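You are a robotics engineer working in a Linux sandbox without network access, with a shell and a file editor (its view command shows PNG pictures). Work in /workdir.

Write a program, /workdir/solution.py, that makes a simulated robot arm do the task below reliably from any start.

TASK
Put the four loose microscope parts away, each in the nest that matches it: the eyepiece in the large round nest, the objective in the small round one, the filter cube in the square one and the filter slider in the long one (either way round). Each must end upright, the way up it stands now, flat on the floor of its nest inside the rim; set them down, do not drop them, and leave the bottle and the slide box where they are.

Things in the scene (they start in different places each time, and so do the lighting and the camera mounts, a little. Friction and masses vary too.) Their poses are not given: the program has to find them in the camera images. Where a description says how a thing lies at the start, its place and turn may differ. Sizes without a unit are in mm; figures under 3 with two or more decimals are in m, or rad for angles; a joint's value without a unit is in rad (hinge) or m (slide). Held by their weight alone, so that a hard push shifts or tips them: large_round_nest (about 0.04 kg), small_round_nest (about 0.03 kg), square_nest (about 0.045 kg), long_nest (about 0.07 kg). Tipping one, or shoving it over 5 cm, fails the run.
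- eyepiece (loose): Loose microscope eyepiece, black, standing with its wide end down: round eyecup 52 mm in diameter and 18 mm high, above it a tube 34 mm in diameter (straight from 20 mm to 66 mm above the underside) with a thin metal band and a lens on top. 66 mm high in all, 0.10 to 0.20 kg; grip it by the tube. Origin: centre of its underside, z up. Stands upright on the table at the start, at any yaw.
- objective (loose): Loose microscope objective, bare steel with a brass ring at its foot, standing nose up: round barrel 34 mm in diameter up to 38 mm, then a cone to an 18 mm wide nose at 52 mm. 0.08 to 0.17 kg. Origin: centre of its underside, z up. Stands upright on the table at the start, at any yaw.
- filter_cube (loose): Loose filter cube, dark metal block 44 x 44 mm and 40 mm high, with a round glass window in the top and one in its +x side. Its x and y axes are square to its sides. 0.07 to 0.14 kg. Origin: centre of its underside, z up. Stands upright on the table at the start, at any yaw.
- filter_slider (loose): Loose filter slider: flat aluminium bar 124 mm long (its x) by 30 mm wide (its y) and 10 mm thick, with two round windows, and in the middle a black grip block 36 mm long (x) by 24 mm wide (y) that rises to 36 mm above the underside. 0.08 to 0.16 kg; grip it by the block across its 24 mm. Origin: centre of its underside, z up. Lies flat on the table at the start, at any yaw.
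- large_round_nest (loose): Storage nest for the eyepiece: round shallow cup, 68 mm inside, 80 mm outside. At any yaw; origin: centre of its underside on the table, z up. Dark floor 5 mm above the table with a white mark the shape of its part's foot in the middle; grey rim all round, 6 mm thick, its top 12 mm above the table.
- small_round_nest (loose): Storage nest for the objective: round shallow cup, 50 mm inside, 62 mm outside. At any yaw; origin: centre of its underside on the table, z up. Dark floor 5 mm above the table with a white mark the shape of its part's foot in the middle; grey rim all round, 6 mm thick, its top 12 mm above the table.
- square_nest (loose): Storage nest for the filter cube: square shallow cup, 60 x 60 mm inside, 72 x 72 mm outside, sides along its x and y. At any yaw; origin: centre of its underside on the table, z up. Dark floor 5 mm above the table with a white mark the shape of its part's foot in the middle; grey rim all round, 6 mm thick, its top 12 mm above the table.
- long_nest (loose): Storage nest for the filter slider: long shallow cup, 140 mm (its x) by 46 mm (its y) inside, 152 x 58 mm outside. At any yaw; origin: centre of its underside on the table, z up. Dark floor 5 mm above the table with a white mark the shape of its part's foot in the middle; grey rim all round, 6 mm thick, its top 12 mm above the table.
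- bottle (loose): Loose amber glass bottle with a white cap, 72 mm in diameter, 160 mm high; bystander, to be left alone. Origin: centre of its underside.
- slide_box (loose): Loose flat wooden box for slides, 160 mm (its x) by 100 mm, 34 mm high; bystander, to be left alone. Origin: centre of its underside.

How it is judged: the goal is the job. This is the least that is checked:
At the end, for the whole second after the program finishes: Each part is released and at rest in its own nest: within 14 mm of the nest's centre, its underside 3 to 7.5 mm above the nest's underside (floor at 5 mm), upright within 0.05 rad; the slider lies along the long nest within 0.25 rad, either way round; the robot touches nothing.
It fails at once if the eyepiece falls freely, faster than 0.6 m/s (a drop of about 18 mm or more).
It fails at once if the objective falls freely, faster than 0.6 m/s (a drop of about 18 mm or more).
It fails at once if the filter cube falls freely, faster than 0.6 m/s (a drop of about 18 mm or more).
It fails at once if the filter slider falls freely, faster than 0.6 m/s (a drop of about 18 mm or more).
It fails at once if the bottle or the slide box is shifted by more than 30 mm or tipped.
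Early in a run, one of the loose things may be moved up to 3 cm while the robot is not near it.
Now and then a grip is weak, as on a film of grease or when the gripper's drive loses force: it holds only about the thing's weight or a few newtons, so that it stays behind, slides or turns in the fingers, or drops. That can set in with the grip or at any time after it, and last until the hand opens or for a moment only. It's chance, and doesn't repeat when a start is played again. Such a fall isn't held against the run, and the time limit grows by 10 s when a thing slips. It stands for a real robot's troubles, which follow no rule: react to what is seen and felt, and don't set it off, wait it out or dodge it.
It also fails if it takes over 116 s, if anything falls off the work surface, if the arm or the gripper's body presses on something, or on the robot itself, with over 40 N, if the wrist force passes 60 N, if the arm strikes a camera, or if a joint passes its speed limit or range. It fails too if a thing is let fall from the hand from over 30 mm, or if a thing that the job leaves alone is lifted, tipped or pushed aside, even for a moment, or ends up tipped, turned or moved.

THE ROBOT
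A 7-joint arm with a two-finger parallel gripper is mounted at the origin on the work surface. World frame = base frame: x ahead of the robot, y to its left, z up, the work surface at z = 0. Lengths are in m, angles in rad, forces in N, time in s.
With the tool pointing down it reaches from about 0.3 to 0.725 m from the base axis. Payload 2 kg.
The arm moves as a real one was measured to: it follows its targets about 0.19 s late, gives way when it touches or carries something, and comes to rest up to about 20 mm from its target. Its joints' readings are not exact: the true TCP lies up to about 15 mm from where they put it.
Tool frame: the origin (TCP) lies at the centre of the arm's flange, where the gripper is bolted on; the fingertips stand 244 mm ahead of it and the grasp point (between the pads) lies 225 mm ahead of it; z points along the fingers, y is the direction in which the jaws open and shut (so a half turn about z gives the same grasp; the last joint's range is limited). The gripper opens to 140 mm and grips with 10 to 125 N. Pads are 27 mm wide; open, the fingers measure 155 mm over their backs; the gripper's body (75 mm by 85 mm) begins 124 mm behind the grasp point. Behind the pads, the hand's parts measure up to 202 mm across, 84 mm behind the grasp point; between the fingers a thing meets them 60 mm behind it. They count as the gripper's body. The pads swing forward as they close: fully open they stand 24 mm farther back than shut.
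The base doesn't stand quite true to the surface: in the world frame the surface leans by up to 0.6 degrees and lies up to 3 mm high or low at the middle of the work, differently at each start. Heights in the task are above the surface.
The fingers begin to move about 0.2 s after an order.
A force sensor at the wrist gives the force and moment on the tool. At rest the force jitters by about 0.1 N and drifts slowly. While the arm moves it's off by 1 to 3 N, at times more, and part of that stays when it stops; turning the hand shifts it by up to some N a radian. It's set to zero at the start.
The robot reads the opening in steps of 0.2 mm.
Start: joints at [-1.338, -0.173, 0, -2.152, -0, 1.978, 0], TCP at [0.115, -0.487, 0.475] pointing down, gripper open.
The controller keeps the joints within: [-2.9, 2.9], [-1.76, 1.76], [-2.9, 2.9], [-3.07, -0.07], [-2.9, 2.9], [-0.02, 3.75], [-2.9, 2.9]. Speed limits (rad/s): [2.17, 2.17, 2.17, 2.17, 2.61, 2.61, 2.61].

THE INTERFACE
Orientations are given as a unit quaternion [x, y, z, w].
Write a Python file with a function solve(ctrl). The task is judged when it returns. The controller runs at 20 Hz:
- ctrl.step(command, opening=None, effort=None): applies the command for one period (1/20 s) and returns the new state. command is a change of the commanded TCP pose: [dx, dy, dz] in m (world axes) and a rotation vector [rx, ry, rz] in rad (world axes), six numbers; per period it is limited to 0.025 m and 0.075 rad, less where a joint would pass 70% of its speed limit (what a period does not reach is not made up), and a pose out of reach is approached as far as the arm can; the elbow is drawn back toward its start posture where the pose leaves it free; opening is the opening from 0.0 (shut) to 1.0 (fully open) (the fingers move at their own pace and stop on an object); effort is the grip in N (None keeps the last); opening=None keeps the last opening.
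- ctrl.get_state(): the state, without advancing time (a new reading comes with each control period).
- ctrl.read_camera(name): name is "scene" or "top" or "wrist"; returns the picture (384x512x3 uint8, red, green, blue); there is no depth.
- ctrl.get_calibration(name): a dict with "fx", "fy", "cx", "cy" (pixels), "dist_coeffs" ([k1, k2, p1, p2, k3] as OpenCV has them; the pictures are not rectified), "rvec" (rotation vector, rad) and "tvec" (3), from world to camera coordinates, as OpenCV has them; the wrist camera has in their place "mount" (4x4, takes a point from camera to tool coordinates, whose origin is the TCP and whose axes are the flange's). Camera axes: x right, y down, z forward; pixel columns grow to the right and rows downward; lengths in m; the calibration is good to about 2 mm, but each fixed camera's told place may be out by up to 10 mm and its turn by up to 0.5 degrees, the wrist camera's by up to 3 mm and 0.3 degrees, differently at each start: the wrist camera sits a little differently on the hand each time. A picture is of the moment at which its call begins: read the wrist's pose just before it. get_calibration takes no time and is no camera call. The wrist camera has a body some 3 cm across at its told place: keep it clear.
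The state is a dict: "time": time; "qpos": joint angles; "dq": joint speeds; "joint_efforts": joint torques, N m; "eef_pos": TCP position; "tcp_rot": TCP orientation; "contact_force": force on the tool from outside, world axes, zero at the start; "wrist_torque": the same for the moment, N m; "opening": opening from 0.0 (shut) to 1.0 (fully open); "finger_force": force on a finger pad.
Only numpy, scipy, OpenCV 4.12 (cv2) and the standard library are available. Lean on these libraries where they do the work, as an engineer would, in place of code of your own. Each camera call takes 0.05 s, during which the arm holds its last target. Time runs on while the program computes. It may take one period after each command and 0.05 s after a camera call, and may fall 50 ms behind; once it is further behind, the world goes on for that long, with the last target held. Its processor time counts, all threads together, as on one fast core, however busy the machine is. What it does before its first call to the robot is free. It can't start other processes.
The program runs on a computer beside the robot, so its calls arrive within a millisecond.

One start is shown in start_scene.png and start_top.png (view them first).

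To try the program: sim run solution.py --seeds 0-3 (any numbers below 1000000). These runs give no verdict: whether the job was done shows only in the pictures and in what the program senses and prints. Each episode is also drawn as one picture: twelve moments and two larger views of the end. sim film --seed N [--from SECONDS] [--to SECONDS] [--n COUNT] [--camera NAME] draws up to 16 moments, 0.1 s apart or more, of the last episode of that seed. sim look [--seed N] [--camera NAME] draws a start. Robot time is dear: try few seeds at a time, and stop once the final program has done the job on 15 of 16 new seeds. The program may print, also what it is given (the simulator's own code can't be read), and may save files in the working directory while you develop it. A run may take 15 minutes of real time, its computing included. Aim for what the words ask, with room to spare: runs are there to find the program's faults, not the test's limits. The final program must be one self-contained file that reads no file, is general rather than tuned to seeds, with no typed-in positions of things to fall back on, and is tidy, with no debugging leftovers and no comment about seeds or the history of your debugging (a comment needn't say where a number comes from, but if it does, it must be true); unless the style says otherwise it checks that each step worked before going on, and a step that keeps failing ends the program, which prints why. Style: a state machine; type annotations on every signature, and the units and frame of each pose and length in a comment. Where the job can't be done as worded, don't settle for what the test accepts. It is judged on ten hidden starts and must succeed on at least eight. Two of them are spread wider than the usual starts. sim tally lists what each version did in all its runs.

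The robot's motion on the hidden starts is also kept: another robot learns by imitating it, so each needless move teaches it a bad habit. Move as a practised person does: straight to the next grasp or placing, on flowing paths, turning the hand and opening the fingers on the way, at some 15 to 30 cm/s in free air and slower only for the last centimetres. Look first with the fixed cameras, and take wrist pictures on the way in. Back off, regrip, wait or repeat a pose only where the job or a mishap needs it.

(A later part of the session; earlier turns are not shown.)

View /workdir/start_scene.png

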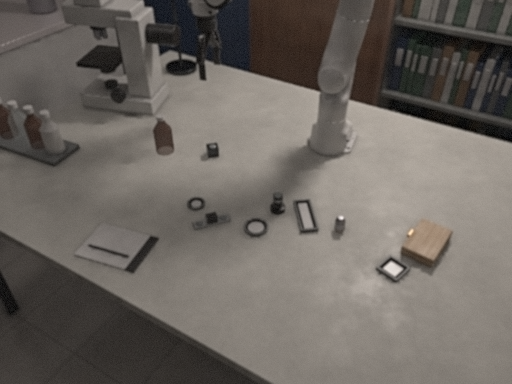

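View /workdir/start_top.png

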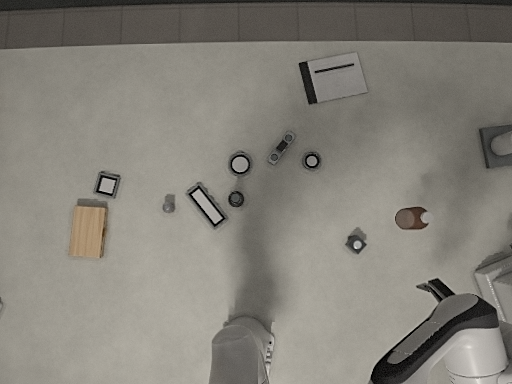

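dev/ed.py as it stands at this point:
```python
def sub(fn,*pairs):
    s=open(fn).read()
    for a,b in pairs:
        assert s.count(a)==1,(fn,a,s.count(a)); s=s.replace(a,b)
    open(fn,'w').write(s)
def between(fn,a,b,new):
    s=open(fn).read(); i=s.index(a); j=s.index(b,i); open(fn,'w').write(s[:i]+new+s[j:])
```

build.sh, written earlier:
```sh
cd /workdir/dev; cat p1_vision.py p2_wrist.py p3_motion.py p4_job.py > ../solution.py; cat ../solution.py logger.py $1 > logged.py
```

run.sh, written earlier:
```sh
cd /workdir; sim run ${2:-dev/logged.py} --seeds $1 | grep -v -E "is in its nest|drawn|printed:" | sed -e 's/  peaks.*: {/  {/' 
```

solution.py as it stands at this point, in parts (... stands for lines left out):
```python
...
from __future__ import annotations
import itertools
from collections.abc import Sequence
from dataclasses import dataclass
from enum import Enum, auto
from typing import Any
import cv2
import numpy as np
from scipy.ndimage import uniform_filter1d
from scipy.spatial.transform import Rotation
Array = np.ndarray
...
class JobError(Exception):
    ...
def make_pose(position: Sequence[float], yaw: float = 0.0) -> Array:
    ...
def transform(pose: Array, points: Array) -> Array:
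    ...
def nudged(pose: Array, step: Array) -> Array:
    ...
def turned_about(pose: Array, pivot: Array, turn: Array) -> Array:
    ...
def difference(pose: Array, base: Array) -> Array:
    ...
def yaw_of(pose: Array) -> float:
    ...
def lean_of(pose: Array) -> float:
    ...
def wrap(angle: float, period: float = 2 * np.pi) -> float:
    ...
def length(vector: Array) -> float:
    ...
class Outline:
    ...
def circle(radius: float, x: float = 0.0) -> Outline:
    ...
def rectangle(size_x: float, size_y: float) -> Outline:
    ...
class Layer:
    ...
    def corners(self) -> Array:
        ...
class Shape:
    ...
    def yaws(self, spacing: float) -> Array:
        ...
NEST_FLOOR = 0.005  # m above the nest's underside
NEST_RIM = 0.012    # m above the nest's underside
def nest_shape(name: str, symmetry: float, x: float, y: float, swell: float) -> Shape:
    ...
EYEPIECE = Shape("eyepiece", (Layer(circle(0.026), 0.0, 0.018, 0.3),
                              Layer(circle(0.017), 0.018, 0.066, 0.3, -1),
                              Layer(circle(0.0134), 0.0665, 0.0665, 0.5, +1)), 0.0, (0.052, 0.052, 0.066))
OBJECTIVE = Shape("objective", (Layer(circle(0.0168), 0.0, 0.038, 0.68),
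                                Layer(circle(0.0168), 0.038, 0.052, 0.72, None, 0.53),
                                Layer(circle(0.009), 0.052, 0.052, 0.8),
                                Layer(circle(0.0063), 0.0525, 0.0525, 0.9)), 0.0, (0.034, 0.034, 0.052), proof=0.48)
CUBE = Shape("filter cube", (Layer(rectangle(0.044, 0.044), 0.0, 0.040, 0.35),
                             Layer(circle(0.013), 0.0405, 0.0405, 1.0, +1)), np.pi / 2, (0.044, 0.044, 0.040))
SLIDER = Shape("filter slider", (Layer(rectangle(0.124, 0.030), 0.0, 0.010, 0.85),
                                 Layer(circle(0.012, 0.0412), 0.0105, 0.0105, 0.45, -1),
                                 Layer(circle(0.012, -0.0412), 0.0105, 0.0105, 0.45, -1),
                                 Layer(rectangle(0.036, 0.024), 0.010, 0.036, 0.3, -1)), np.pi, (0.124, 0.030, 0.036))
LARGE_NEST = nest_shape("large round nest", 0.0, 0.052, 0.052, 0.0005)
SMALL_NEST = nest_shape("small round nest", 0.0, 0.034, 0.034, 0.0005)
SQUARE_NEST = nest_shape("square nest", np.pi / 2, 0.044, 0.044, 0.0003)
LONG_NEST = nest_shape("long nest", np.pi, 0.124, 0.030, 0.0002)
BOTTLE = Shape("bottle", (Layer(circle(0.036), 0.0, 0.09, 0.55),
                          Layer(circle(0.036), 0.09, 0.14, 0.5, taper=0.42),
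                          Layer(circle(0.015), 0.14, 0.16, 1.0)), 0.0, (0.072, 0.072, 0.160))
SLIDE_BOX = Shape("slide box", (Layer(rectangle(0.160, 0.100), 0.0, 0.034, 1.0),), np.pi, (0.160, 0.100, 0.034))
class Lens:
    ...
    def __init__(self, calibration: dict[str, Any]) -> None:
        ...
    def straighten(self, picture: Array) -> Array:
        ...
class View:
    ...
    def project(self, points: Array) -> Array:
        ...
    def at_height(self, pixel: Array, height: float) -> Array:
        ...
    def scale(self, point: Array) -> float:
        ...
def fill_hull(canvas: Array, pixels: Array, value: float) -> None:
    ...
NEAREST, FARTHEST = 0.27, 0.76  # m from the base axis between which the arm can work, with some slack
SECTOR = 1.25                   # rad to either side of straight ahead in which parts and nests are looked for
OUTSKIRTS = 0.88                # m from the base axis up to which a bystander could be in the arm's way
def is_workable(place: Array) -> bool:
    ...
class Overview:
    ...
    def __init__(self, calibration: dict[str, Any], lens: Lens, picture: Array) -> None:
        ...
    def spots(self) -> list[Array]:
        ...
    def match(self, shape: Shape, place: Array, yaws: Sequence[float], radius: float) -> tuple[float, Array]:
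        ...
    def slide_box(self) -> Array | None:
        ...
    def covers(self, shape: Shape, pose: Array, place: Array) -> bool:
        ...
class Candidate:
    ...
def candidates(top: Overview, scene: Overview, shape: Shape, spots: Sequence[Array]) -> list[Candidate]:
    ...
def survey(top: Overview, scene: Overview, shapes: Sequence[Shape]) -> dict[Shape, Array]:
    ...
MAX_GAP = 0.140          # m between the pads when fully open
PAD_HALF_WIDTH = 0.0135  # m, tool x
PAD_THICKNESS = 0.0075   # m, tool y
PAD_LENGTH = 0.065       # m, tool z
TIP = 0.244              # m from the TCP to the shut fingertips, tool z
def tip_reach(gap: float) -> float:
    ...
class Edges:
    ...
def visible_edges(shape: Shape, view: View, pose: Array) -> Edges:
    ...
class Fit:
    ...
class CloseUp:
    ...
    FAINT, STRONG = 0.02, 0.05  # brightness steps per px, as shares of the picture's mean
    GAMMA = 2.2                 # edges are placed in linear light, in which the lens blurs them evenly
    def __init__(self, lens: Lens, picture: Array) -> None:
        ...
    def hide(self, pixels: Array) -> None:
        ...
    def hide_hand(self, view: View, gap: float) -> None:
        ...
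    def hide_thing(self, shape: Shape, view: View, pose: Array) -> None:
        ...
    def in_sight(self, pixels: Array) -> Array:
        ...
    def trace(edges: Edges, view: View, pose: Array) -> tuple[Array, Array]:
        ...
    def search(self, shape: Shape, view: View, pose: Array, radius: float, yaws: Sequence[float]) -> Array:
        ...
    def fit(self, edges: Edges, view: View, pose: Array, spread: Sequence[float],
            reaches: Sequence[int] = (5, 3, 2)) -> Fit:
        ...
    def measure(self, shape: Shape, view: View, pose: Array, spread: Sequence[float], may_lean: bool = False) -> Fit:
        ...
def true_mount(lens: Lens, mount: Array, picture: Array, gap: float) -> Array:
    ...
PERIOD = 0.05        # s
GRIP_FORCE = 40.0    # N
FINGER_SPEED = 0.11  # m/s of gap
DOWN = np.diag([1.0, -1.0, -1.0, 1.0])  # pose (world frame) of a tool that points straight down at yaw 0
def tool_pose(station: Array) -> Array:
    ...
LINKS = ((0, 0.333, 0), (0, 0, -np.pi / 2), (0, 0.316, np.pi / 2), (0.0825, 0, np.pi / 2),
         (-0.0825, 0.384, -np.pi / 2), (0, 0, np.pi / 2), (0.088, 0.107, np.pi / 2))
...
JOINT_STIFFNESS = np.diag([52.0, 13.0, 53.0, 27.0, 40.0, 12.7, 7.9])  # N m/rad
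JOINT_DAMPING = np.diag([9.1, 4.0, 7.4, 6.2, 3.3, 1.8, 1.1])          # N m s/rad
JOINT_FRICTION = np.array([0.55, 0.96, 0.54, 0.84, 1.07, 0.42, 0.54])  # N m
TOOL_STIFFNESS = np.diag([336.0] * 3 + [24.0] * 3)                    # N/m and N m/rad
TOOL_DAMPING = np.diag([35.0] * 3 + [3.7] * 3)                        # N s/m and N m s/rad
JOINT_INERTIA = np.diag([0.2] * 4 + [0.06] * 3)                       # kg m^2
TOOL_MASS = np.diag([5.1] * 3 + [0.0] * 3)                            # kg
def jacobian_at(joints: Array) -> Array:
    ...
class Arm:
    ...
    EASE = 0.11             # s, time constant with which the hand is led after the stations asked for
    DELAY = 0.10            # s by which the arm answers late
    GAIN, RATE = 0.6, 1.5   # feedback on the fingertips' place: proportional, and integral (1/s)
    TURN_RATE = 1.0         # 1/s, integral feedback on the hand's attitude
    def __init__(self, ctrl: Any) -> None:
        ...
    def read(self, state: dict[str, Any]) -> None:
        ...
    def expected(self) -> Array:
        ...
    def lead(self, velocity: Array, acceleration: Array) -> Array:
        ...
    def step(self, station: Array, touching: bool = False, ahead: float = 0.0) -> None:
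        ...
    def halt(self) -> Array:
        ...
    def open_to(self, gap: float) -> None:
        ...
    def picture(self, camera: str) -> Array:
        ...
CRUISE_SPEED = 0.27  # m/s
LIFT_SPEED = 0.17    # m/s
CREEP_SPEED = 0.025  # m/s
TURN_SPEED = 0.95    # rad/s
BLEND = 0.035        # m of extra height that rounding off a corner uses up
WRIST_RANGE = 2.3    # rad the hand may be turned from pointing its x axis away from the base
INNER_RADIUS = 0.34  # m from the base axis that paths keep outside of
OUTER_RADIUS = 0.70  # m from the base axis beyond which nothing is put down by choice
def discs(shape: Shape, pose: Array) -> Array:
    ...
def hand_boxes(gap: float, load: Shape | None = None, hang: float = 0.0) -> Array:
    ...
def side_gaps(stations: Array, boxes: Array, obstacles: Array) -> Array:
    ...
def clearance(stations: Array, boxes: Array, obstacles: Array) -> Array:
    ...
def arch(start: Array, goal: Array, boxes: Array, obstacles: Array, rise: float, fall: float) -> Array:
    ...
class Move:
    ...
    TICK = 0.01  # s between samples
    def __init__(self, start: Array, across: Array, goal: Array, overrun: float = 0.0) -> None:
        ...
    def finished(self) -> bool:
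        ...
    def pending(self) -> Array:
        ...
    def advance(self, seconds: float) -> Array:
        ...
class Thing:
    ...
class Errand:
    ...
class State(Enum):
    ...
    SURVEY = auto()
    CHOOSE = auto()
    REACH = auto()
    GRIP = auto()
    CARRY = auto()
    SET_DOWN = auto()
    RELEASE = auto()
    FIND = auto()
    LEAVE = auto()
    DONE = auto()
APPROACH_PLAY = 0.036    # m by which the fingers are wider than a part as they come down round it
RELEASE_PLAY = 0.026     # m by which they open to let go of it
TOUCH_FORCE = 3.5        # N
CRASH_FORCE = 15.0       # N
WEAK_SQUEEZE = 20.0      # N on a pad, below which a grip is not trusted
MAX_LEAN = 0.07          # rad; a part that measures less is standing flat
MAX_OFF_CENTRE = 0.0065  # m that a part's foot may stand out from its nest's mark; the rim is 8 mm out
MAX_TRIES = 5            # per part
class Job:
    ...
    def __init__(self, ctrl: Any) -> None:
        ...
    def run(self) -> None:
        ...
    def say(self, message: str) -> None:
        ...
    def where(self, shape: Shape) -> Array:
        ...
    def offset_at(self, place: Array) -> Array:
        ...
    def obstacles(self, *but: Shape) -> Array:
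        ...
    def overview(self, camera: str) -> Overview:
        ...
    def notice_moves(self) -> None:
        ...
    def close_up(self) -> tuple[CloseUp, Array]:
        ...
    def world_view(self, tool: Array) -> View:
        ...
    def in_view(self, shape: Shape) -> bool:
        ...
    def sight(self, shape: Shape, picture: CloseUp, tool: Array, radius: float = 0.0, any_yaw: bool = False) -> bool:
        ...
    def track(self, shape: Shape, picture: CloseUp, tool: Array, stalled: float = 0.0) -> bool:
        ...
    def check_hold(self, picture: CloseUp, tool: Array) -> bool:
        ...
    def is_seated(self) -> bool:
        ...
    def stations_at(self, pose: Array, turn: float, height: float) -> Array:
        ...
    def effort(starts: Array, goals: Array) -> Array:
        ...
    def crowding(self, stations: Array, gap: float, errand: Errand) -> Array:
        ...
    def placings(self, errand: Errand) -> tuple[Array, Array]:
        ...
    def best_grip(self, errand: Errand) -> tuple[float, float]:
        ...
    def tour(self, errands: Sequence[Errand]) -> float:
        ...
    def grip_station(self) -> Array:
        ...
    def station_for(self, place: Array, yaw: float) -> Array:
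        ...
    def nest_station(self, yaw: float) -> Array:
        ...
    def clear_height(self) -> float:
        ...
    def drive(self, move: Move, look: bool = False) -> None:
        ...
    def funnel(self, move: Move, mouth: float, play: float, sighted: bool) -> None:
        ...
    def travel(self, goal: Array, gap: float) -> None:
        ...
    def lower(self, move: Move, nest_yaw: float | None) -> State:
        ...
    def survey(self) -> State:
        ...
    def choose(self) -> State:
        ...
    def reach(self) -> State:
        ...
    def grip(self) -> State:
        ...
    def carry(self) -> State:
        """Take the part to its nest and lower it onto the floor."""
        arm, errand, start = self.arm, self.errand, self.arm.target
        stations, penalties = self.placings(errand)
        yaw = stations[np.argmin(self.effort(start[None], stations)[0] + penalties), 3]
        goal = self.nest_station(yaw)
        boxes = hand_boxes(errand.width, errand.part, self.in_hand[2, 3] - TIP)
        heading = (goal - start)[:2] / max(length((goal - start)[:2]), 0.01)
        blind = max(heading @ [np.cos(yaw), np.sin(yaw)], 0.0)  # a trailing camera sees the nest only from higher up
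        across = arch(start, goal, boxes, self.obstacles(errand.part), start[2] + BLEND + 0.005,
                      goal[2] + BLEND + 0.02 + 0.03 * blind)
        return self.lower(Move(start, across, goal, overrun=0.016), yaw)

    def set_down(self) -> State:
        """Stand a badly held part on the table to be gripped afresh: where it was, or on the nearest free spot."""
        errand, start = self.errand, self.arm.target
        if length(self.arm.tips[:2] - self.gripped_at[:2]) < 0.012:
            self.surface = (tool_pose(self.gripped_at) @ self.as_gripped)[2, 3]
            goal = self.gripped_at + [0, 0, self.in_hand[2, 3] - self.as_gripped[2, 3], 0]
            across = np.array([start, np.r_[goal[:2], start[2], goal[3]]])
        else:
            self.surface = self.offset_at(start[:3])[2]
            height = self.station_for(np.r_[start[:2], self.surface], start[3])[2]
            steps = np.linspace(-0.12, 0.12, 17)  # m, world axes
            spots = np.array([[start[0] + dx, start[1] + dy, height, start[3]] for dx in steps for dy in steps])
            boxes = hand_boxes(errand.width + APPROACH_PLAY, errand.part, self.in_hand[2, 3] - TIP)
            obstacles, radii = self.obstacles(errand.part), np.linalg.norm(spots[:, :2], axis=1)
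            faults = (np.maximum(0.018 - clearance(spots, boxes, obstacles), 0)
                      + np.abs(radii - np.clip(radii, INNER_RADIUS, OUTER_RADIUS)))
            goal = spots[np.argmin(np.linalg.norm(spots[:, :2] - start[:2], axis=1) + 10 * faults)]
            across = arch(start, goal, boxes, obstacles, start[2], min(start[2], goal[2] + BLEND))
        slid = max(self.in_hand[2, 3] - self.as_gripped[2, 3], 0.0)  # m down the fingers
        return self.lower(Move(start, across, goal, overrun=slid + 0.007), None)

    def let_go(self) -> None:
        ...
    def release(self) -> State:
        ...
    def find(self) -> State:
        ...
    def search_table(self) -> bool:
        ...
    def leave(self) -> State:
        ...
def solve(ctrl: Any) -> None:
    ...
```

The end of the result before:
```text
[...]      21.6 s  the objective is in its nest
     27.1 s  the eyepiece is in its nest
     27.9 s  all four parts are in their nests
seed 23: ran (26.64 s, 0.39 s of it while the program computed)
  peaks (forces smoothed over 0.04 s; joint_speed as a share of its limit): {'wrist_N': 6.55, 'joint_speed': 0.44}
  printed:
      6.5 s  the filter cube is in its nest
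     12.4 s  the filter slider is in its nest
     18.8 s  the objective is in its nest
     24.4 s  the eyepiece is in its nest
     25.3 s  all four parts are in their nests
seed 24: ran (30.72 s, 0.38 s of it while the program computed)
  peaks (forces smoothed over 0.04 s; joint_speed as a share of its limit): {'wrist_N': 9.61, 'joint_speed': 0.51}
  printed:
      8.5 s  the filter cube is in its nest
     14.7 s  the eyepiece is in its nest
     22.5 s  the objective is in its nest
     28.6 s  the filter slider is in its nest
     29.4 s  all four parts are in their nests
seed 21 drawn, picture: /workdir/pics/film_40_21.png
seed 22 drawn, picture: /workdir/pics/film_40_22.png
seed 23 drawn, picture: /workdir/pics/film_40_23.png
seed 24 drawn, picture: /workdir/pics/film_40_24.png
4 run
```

```bash
cd /workdir && cat > dev/ends.py <<'E'
import sys,glob,cv2,numpy as np,os
T=[]
for s in sys.argv[1:]:
    f=max(glob.glob(f'/workdir/pics/film_*_{s}.png'),key=os.path.getmtime);im=cv2.imread(f)[675:].copy();cv2.putText(im,s,(5,60),0,1,(0,0,255),2);T.append(im)
cv2.imwrite('/workdir/pics/z.png',np.vstack(T))
E
python3 dev/ends.py 21 22 23 24; sed -n 1,30p solution.py | cat -A | sed -n 8,14p; grep -c '^$' solution.py; wc -l dev/p?_[vwmj]*.py
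```

View /workdir/pics/z.png

View /workdir/pics/film_40_21.png

```text
frame as the top camera gives it; "tool" has its origin at the TCP, z along the fingers and y across the jaws.$
"""$
from __future__ import annotations$
$
import itertools$
from collections.abc import Sequence$
from dataclasses import dataclass$
200
  342 dev/p1_vision.py
  230 dev/p2_wrist.py
  247 dev/p3_motion.py
  575 dev/p4_job.py
 1394 total
```

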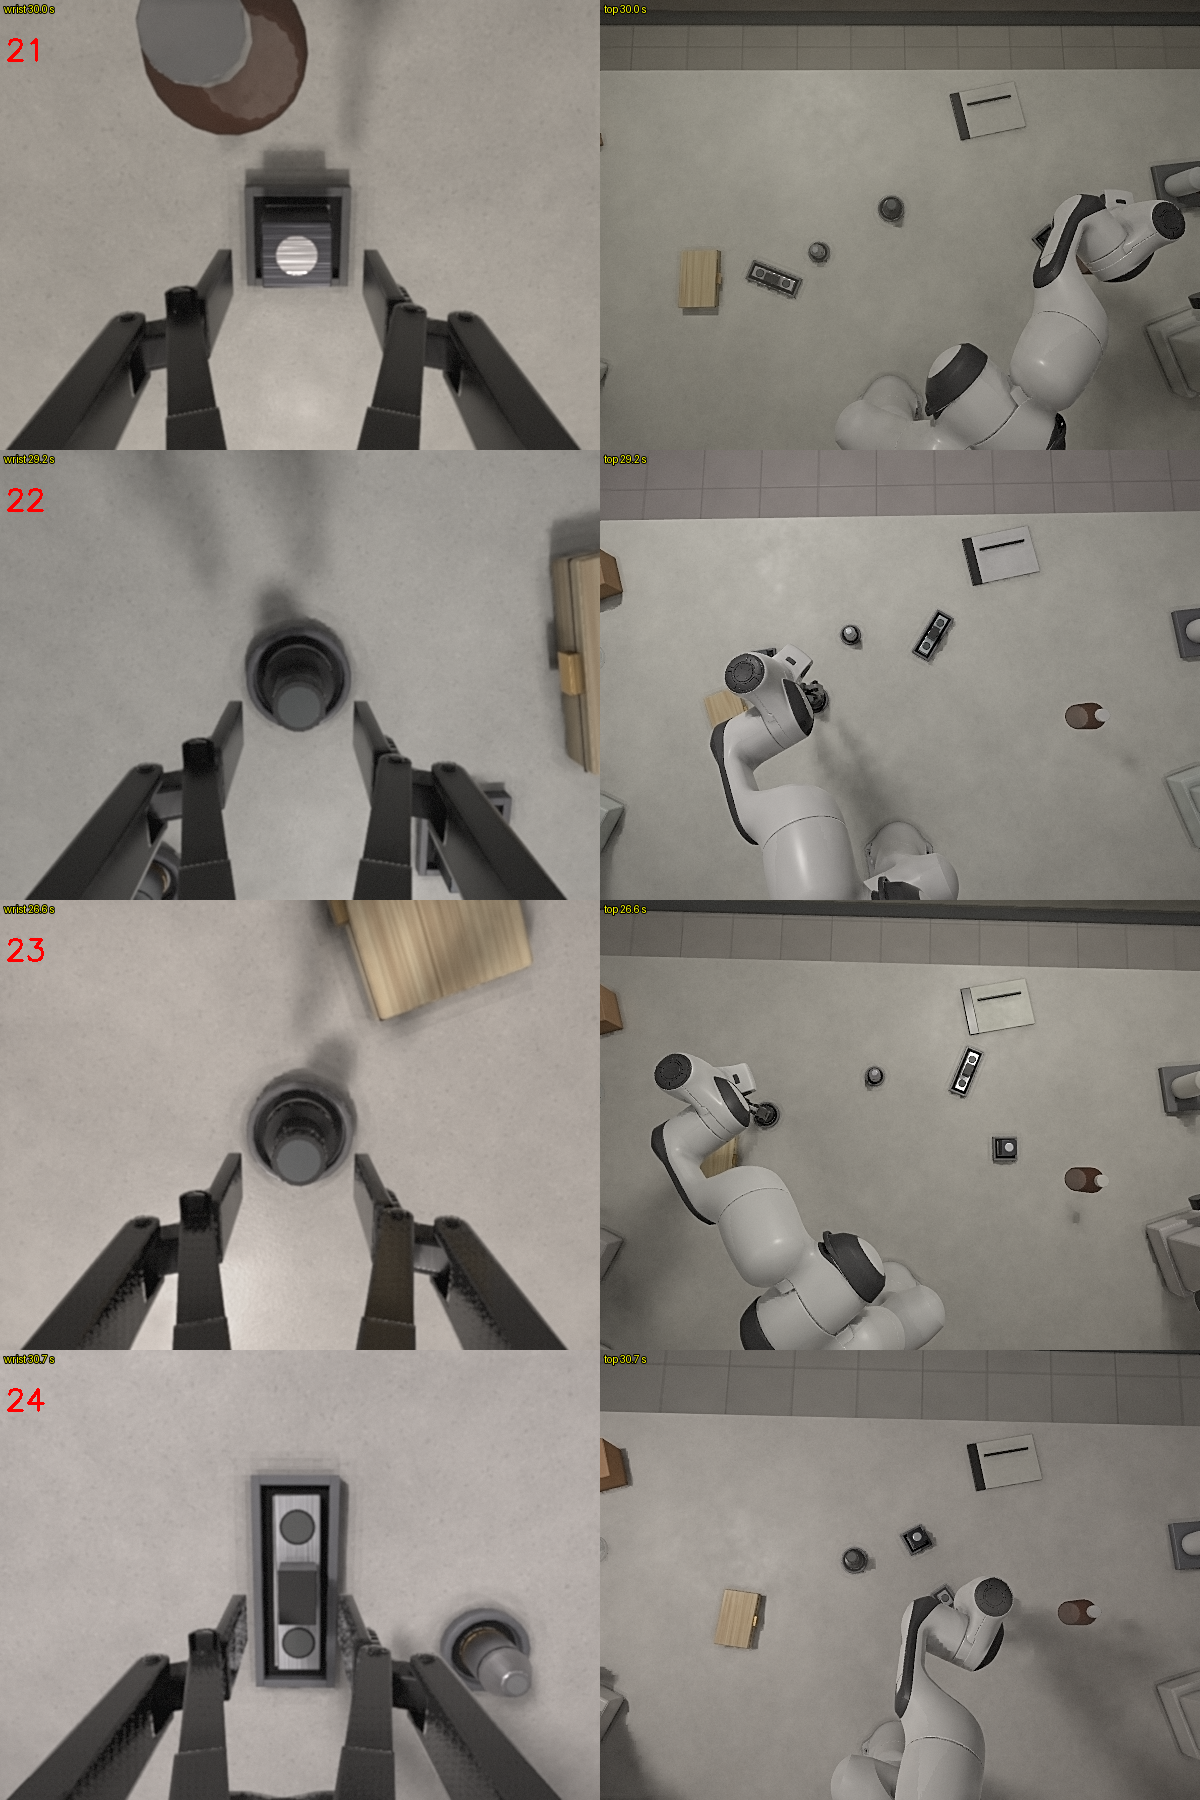

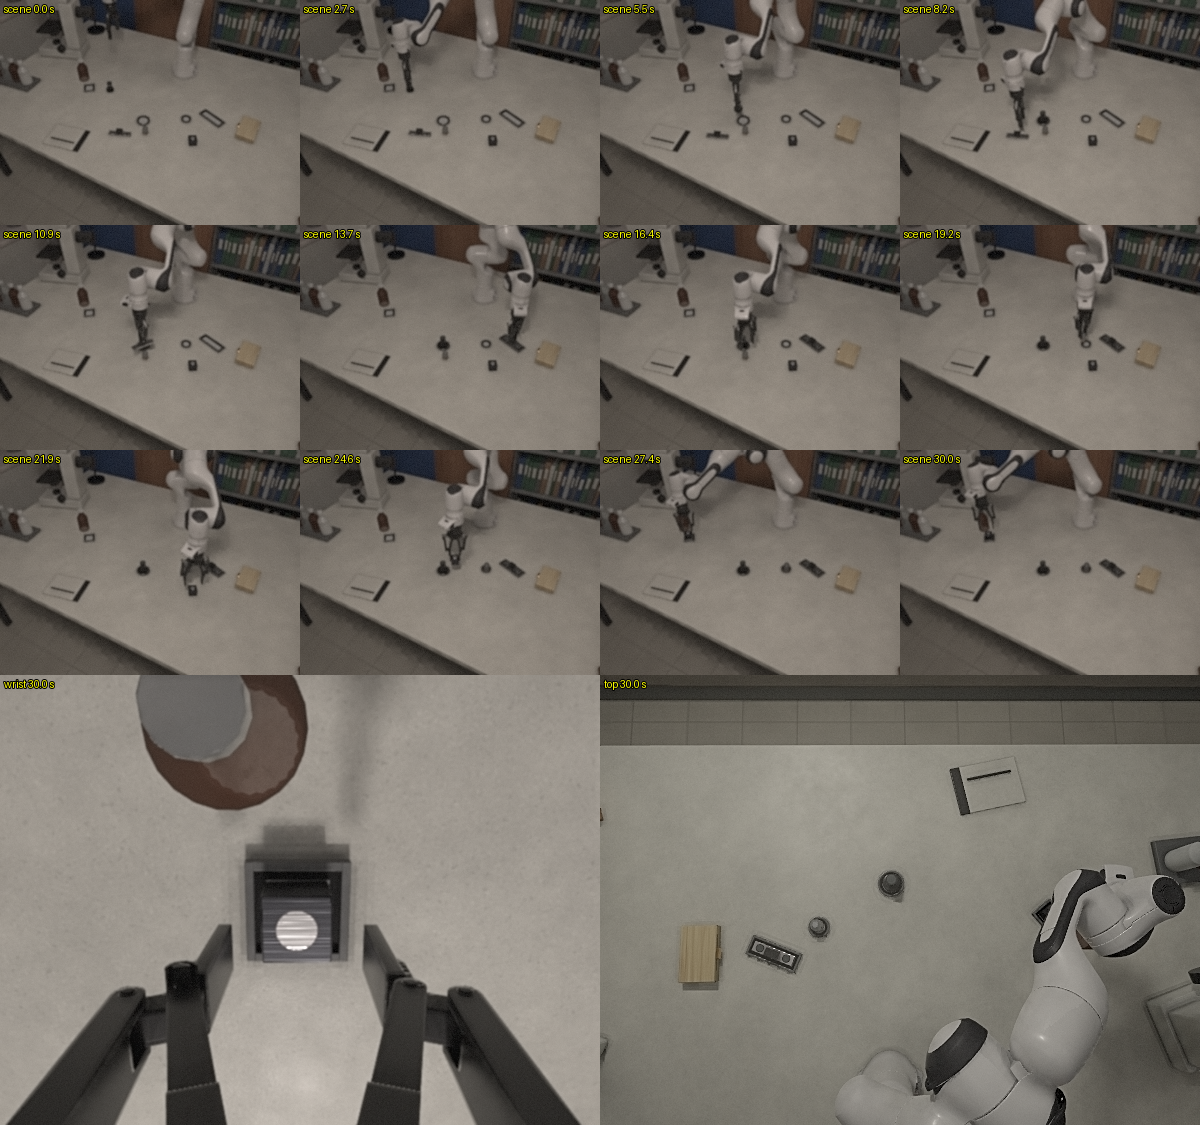

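```bash
cd /workdir && python3 -c "
import pickle,glob,numpy as np
print(np.round(pickle.load(open(glob.glob('dev/logs/*.pkl')[0],'rb'))['mount'],3))"; sim film --seed 21 --from 25.8 --to 29 --n 12 --camera wrist
```

```text
[[ 0.001  0.969  0.248 -0.083]
 [-1.     0.002 -0.001 -0.002]
 [-0.001 -0.248  0.969  0.022]
 [ 0.     0.     0.     1.   ]]
picture: /workdir/pics/part_0_21.png
```

View /workdir/pics/part_0_21.png

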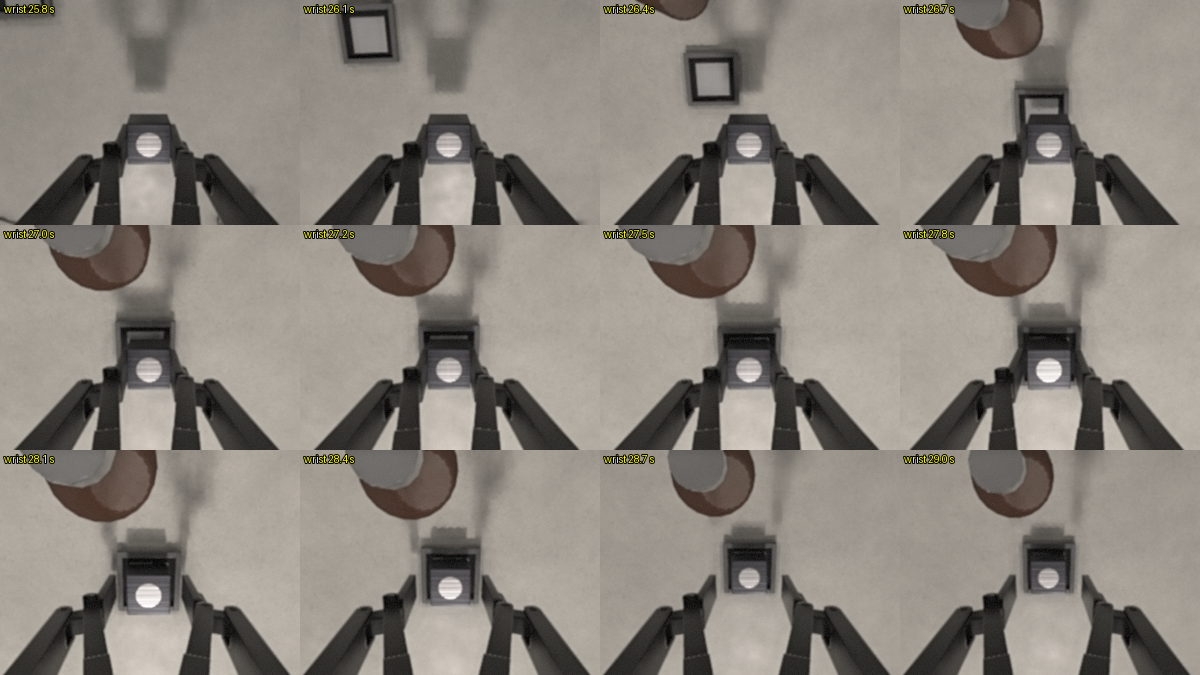

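```bash
cd /workdir/dev && python3 -c "
from ed import *
sub('p4_job.py',('arm, errand, start = self.arm, self.errand, self.arm.target','errand, start = self.errand, self.arm.target'))" && sh build.sh && cd .. && python3 -m pyflakes solution.py; md5sum solution.py; sim run solution.py --seeds 25-28 | grep -v -E "drawn|printed" && python3 dev/ends.py 25 26 27 28
```

View /workdir/pics/z.png

```text
f3a13ace7d911d08cb5d7df01252b593  solution.py
seed 25: ran (2.93 s, 1.27 s of it while the program computed)
  peaks (forces smoothed over 0.04 s; joint_speed as a share of its limit): {'wrist_N': 0.07, 'joint_speed': 0.0}
    stopped: the fixed cameras do not show the objective
seed 26: ran (32.59 s, 0.44 s of it while the program computed)
  peaks (forces smoothed over 0.04 s; joint_speed as a share of its limit): {'wrist_N': 9.17, 'joint_speed': 0.44}
      7.9 s  the objective is in its nest
     13.2 s  the eyepiece is in its nest
     20.4 s  the filter cube is in its nest
     30.5 s  the filter slider is in its nest
     31.3 s  all four parts are in their nests
seed 27: ran (30.83 s, 0.43 s of it while the program computed)
  peaks (forces smoothed over 0.04 s; joint_speed as a share of its limit): {'wrist_N': 10.35, 'joint_speed': 0.58}
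      7.6 s  the objective is in its nest
     13.4 s  the eyepiece is in its nest
     21.6 s  the filter cube is in its nest
     28.7 s  the filter slider is in its nest
     29.5 s  all four parts are in their nests
seed 28: ran (30.38 s, 0.48 s of it while the program computed)
  peaks (forces smoothed over 0.04 s; joint_speed as a share of its limit): {'wrist_N': 8.65, 'joint_speed': 0.5}
      4.6 s  the small round nest has been moved
      8.9 s  the objective is in its nest
     14.8 s  the filter slider is in its nest
     22.0 s  the filter cube is in its nest
     28.2 s  the eyepiece is in its nest
     29.1 s  all four parts are in their nests
4 run
Traceback (most recent call last):
  File "/workdir/dev/ends.py", line 4, in <module>
    f=max(glob.glob(f'/workdir/pics/film_*_{s}.png'),key=os.path.getmtime);im=cv2.imread(f)[675:].copy();cv2.putText(im,s,(5,60),0,1,(0,0,255),2);T.append(im)
ValueError: max() iterable argument is empty
```

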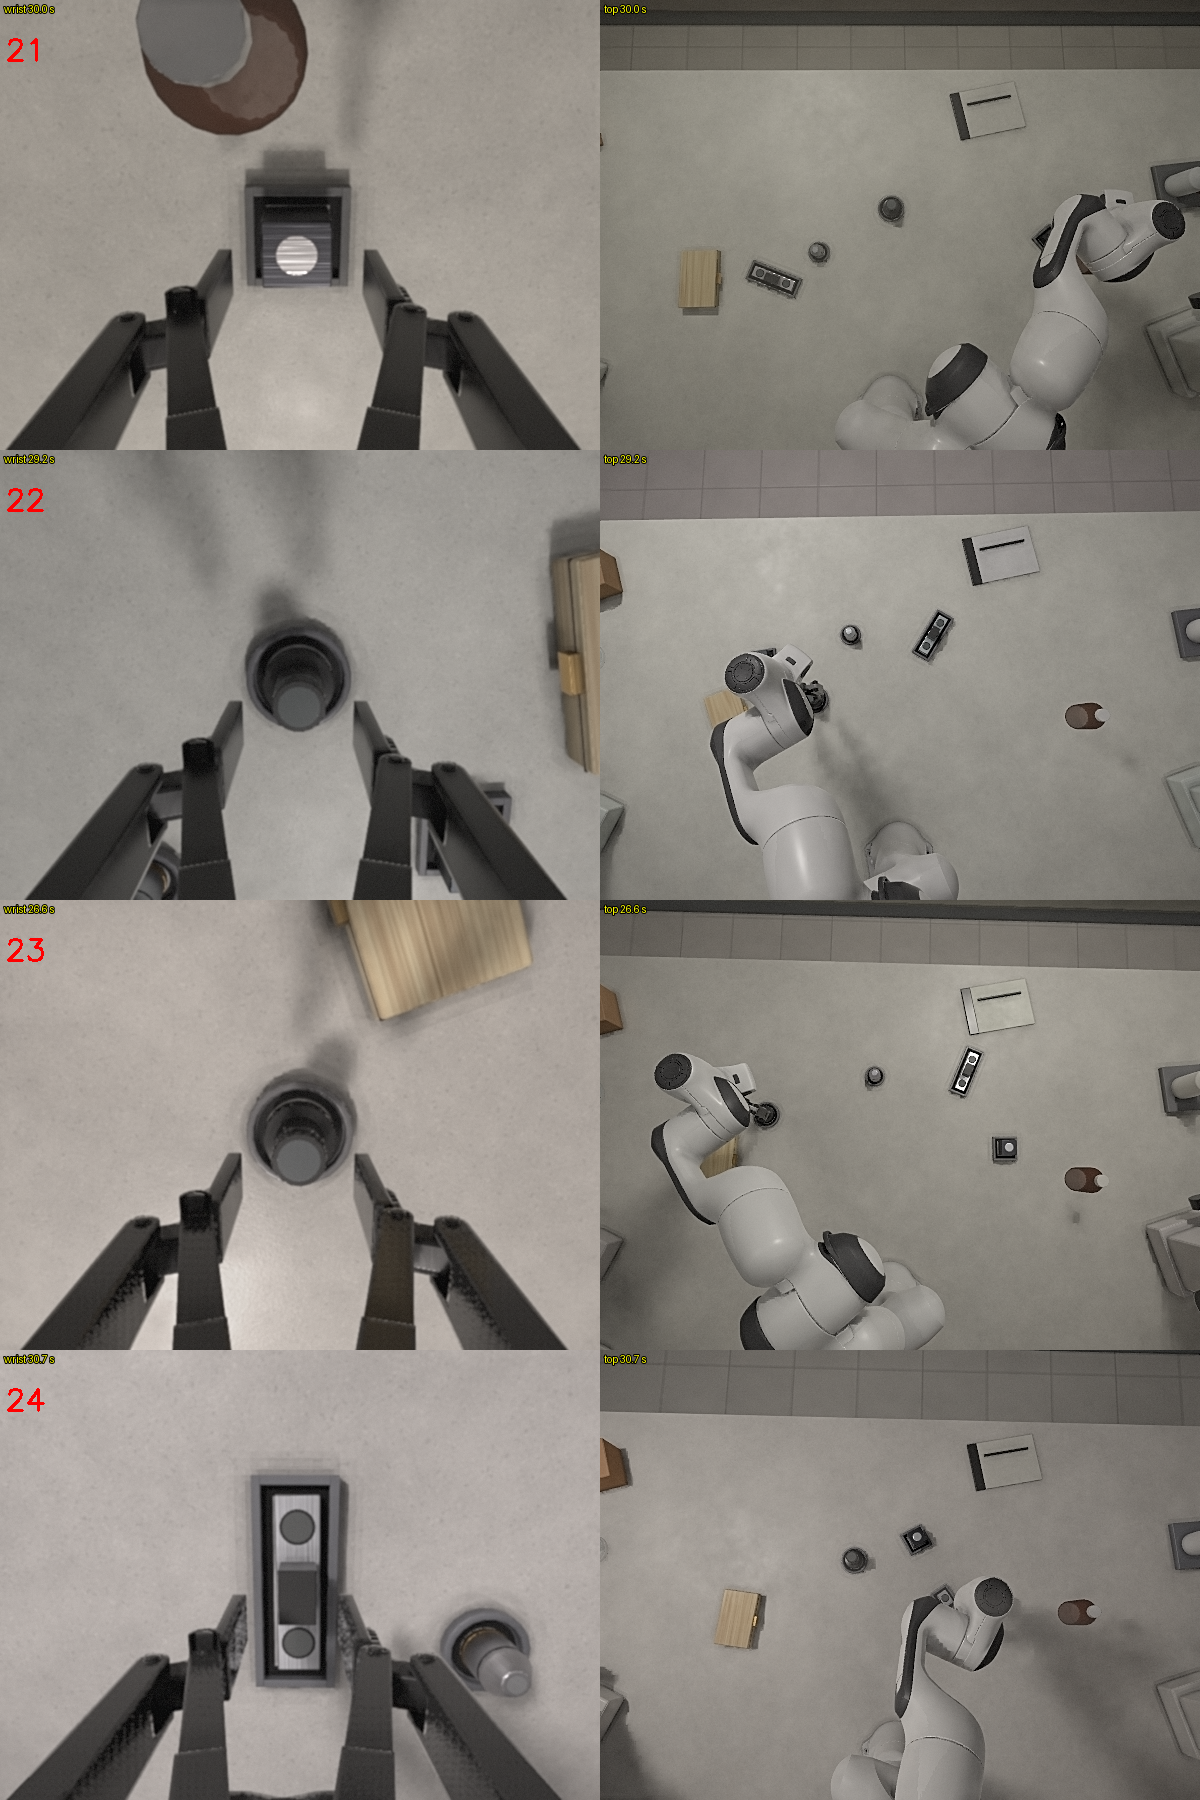

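```bash
cd /workdir && ls -t pics | head -5; sim look --seed 25 --camera top; sim look --seed 25 --camera scene; ls -t dev/logs | head -1; sh dev/run.sh 25
```

```text
film_44_28.png
film_44_27.png
film_44_26.png
part_0_21.png
z.png
picture: /workdir/pics/look_3.png
picture: /workdir/pics/look_4.png
e19f.pkl
seed 25: ran (2.89 s, 1.24 s of it while the program computed)
  {'wrist_N': 0.07, 'joint_speed': 0.0}
    stopped: the fixed cameras do not show the objective
    log 3c99
1 run
```

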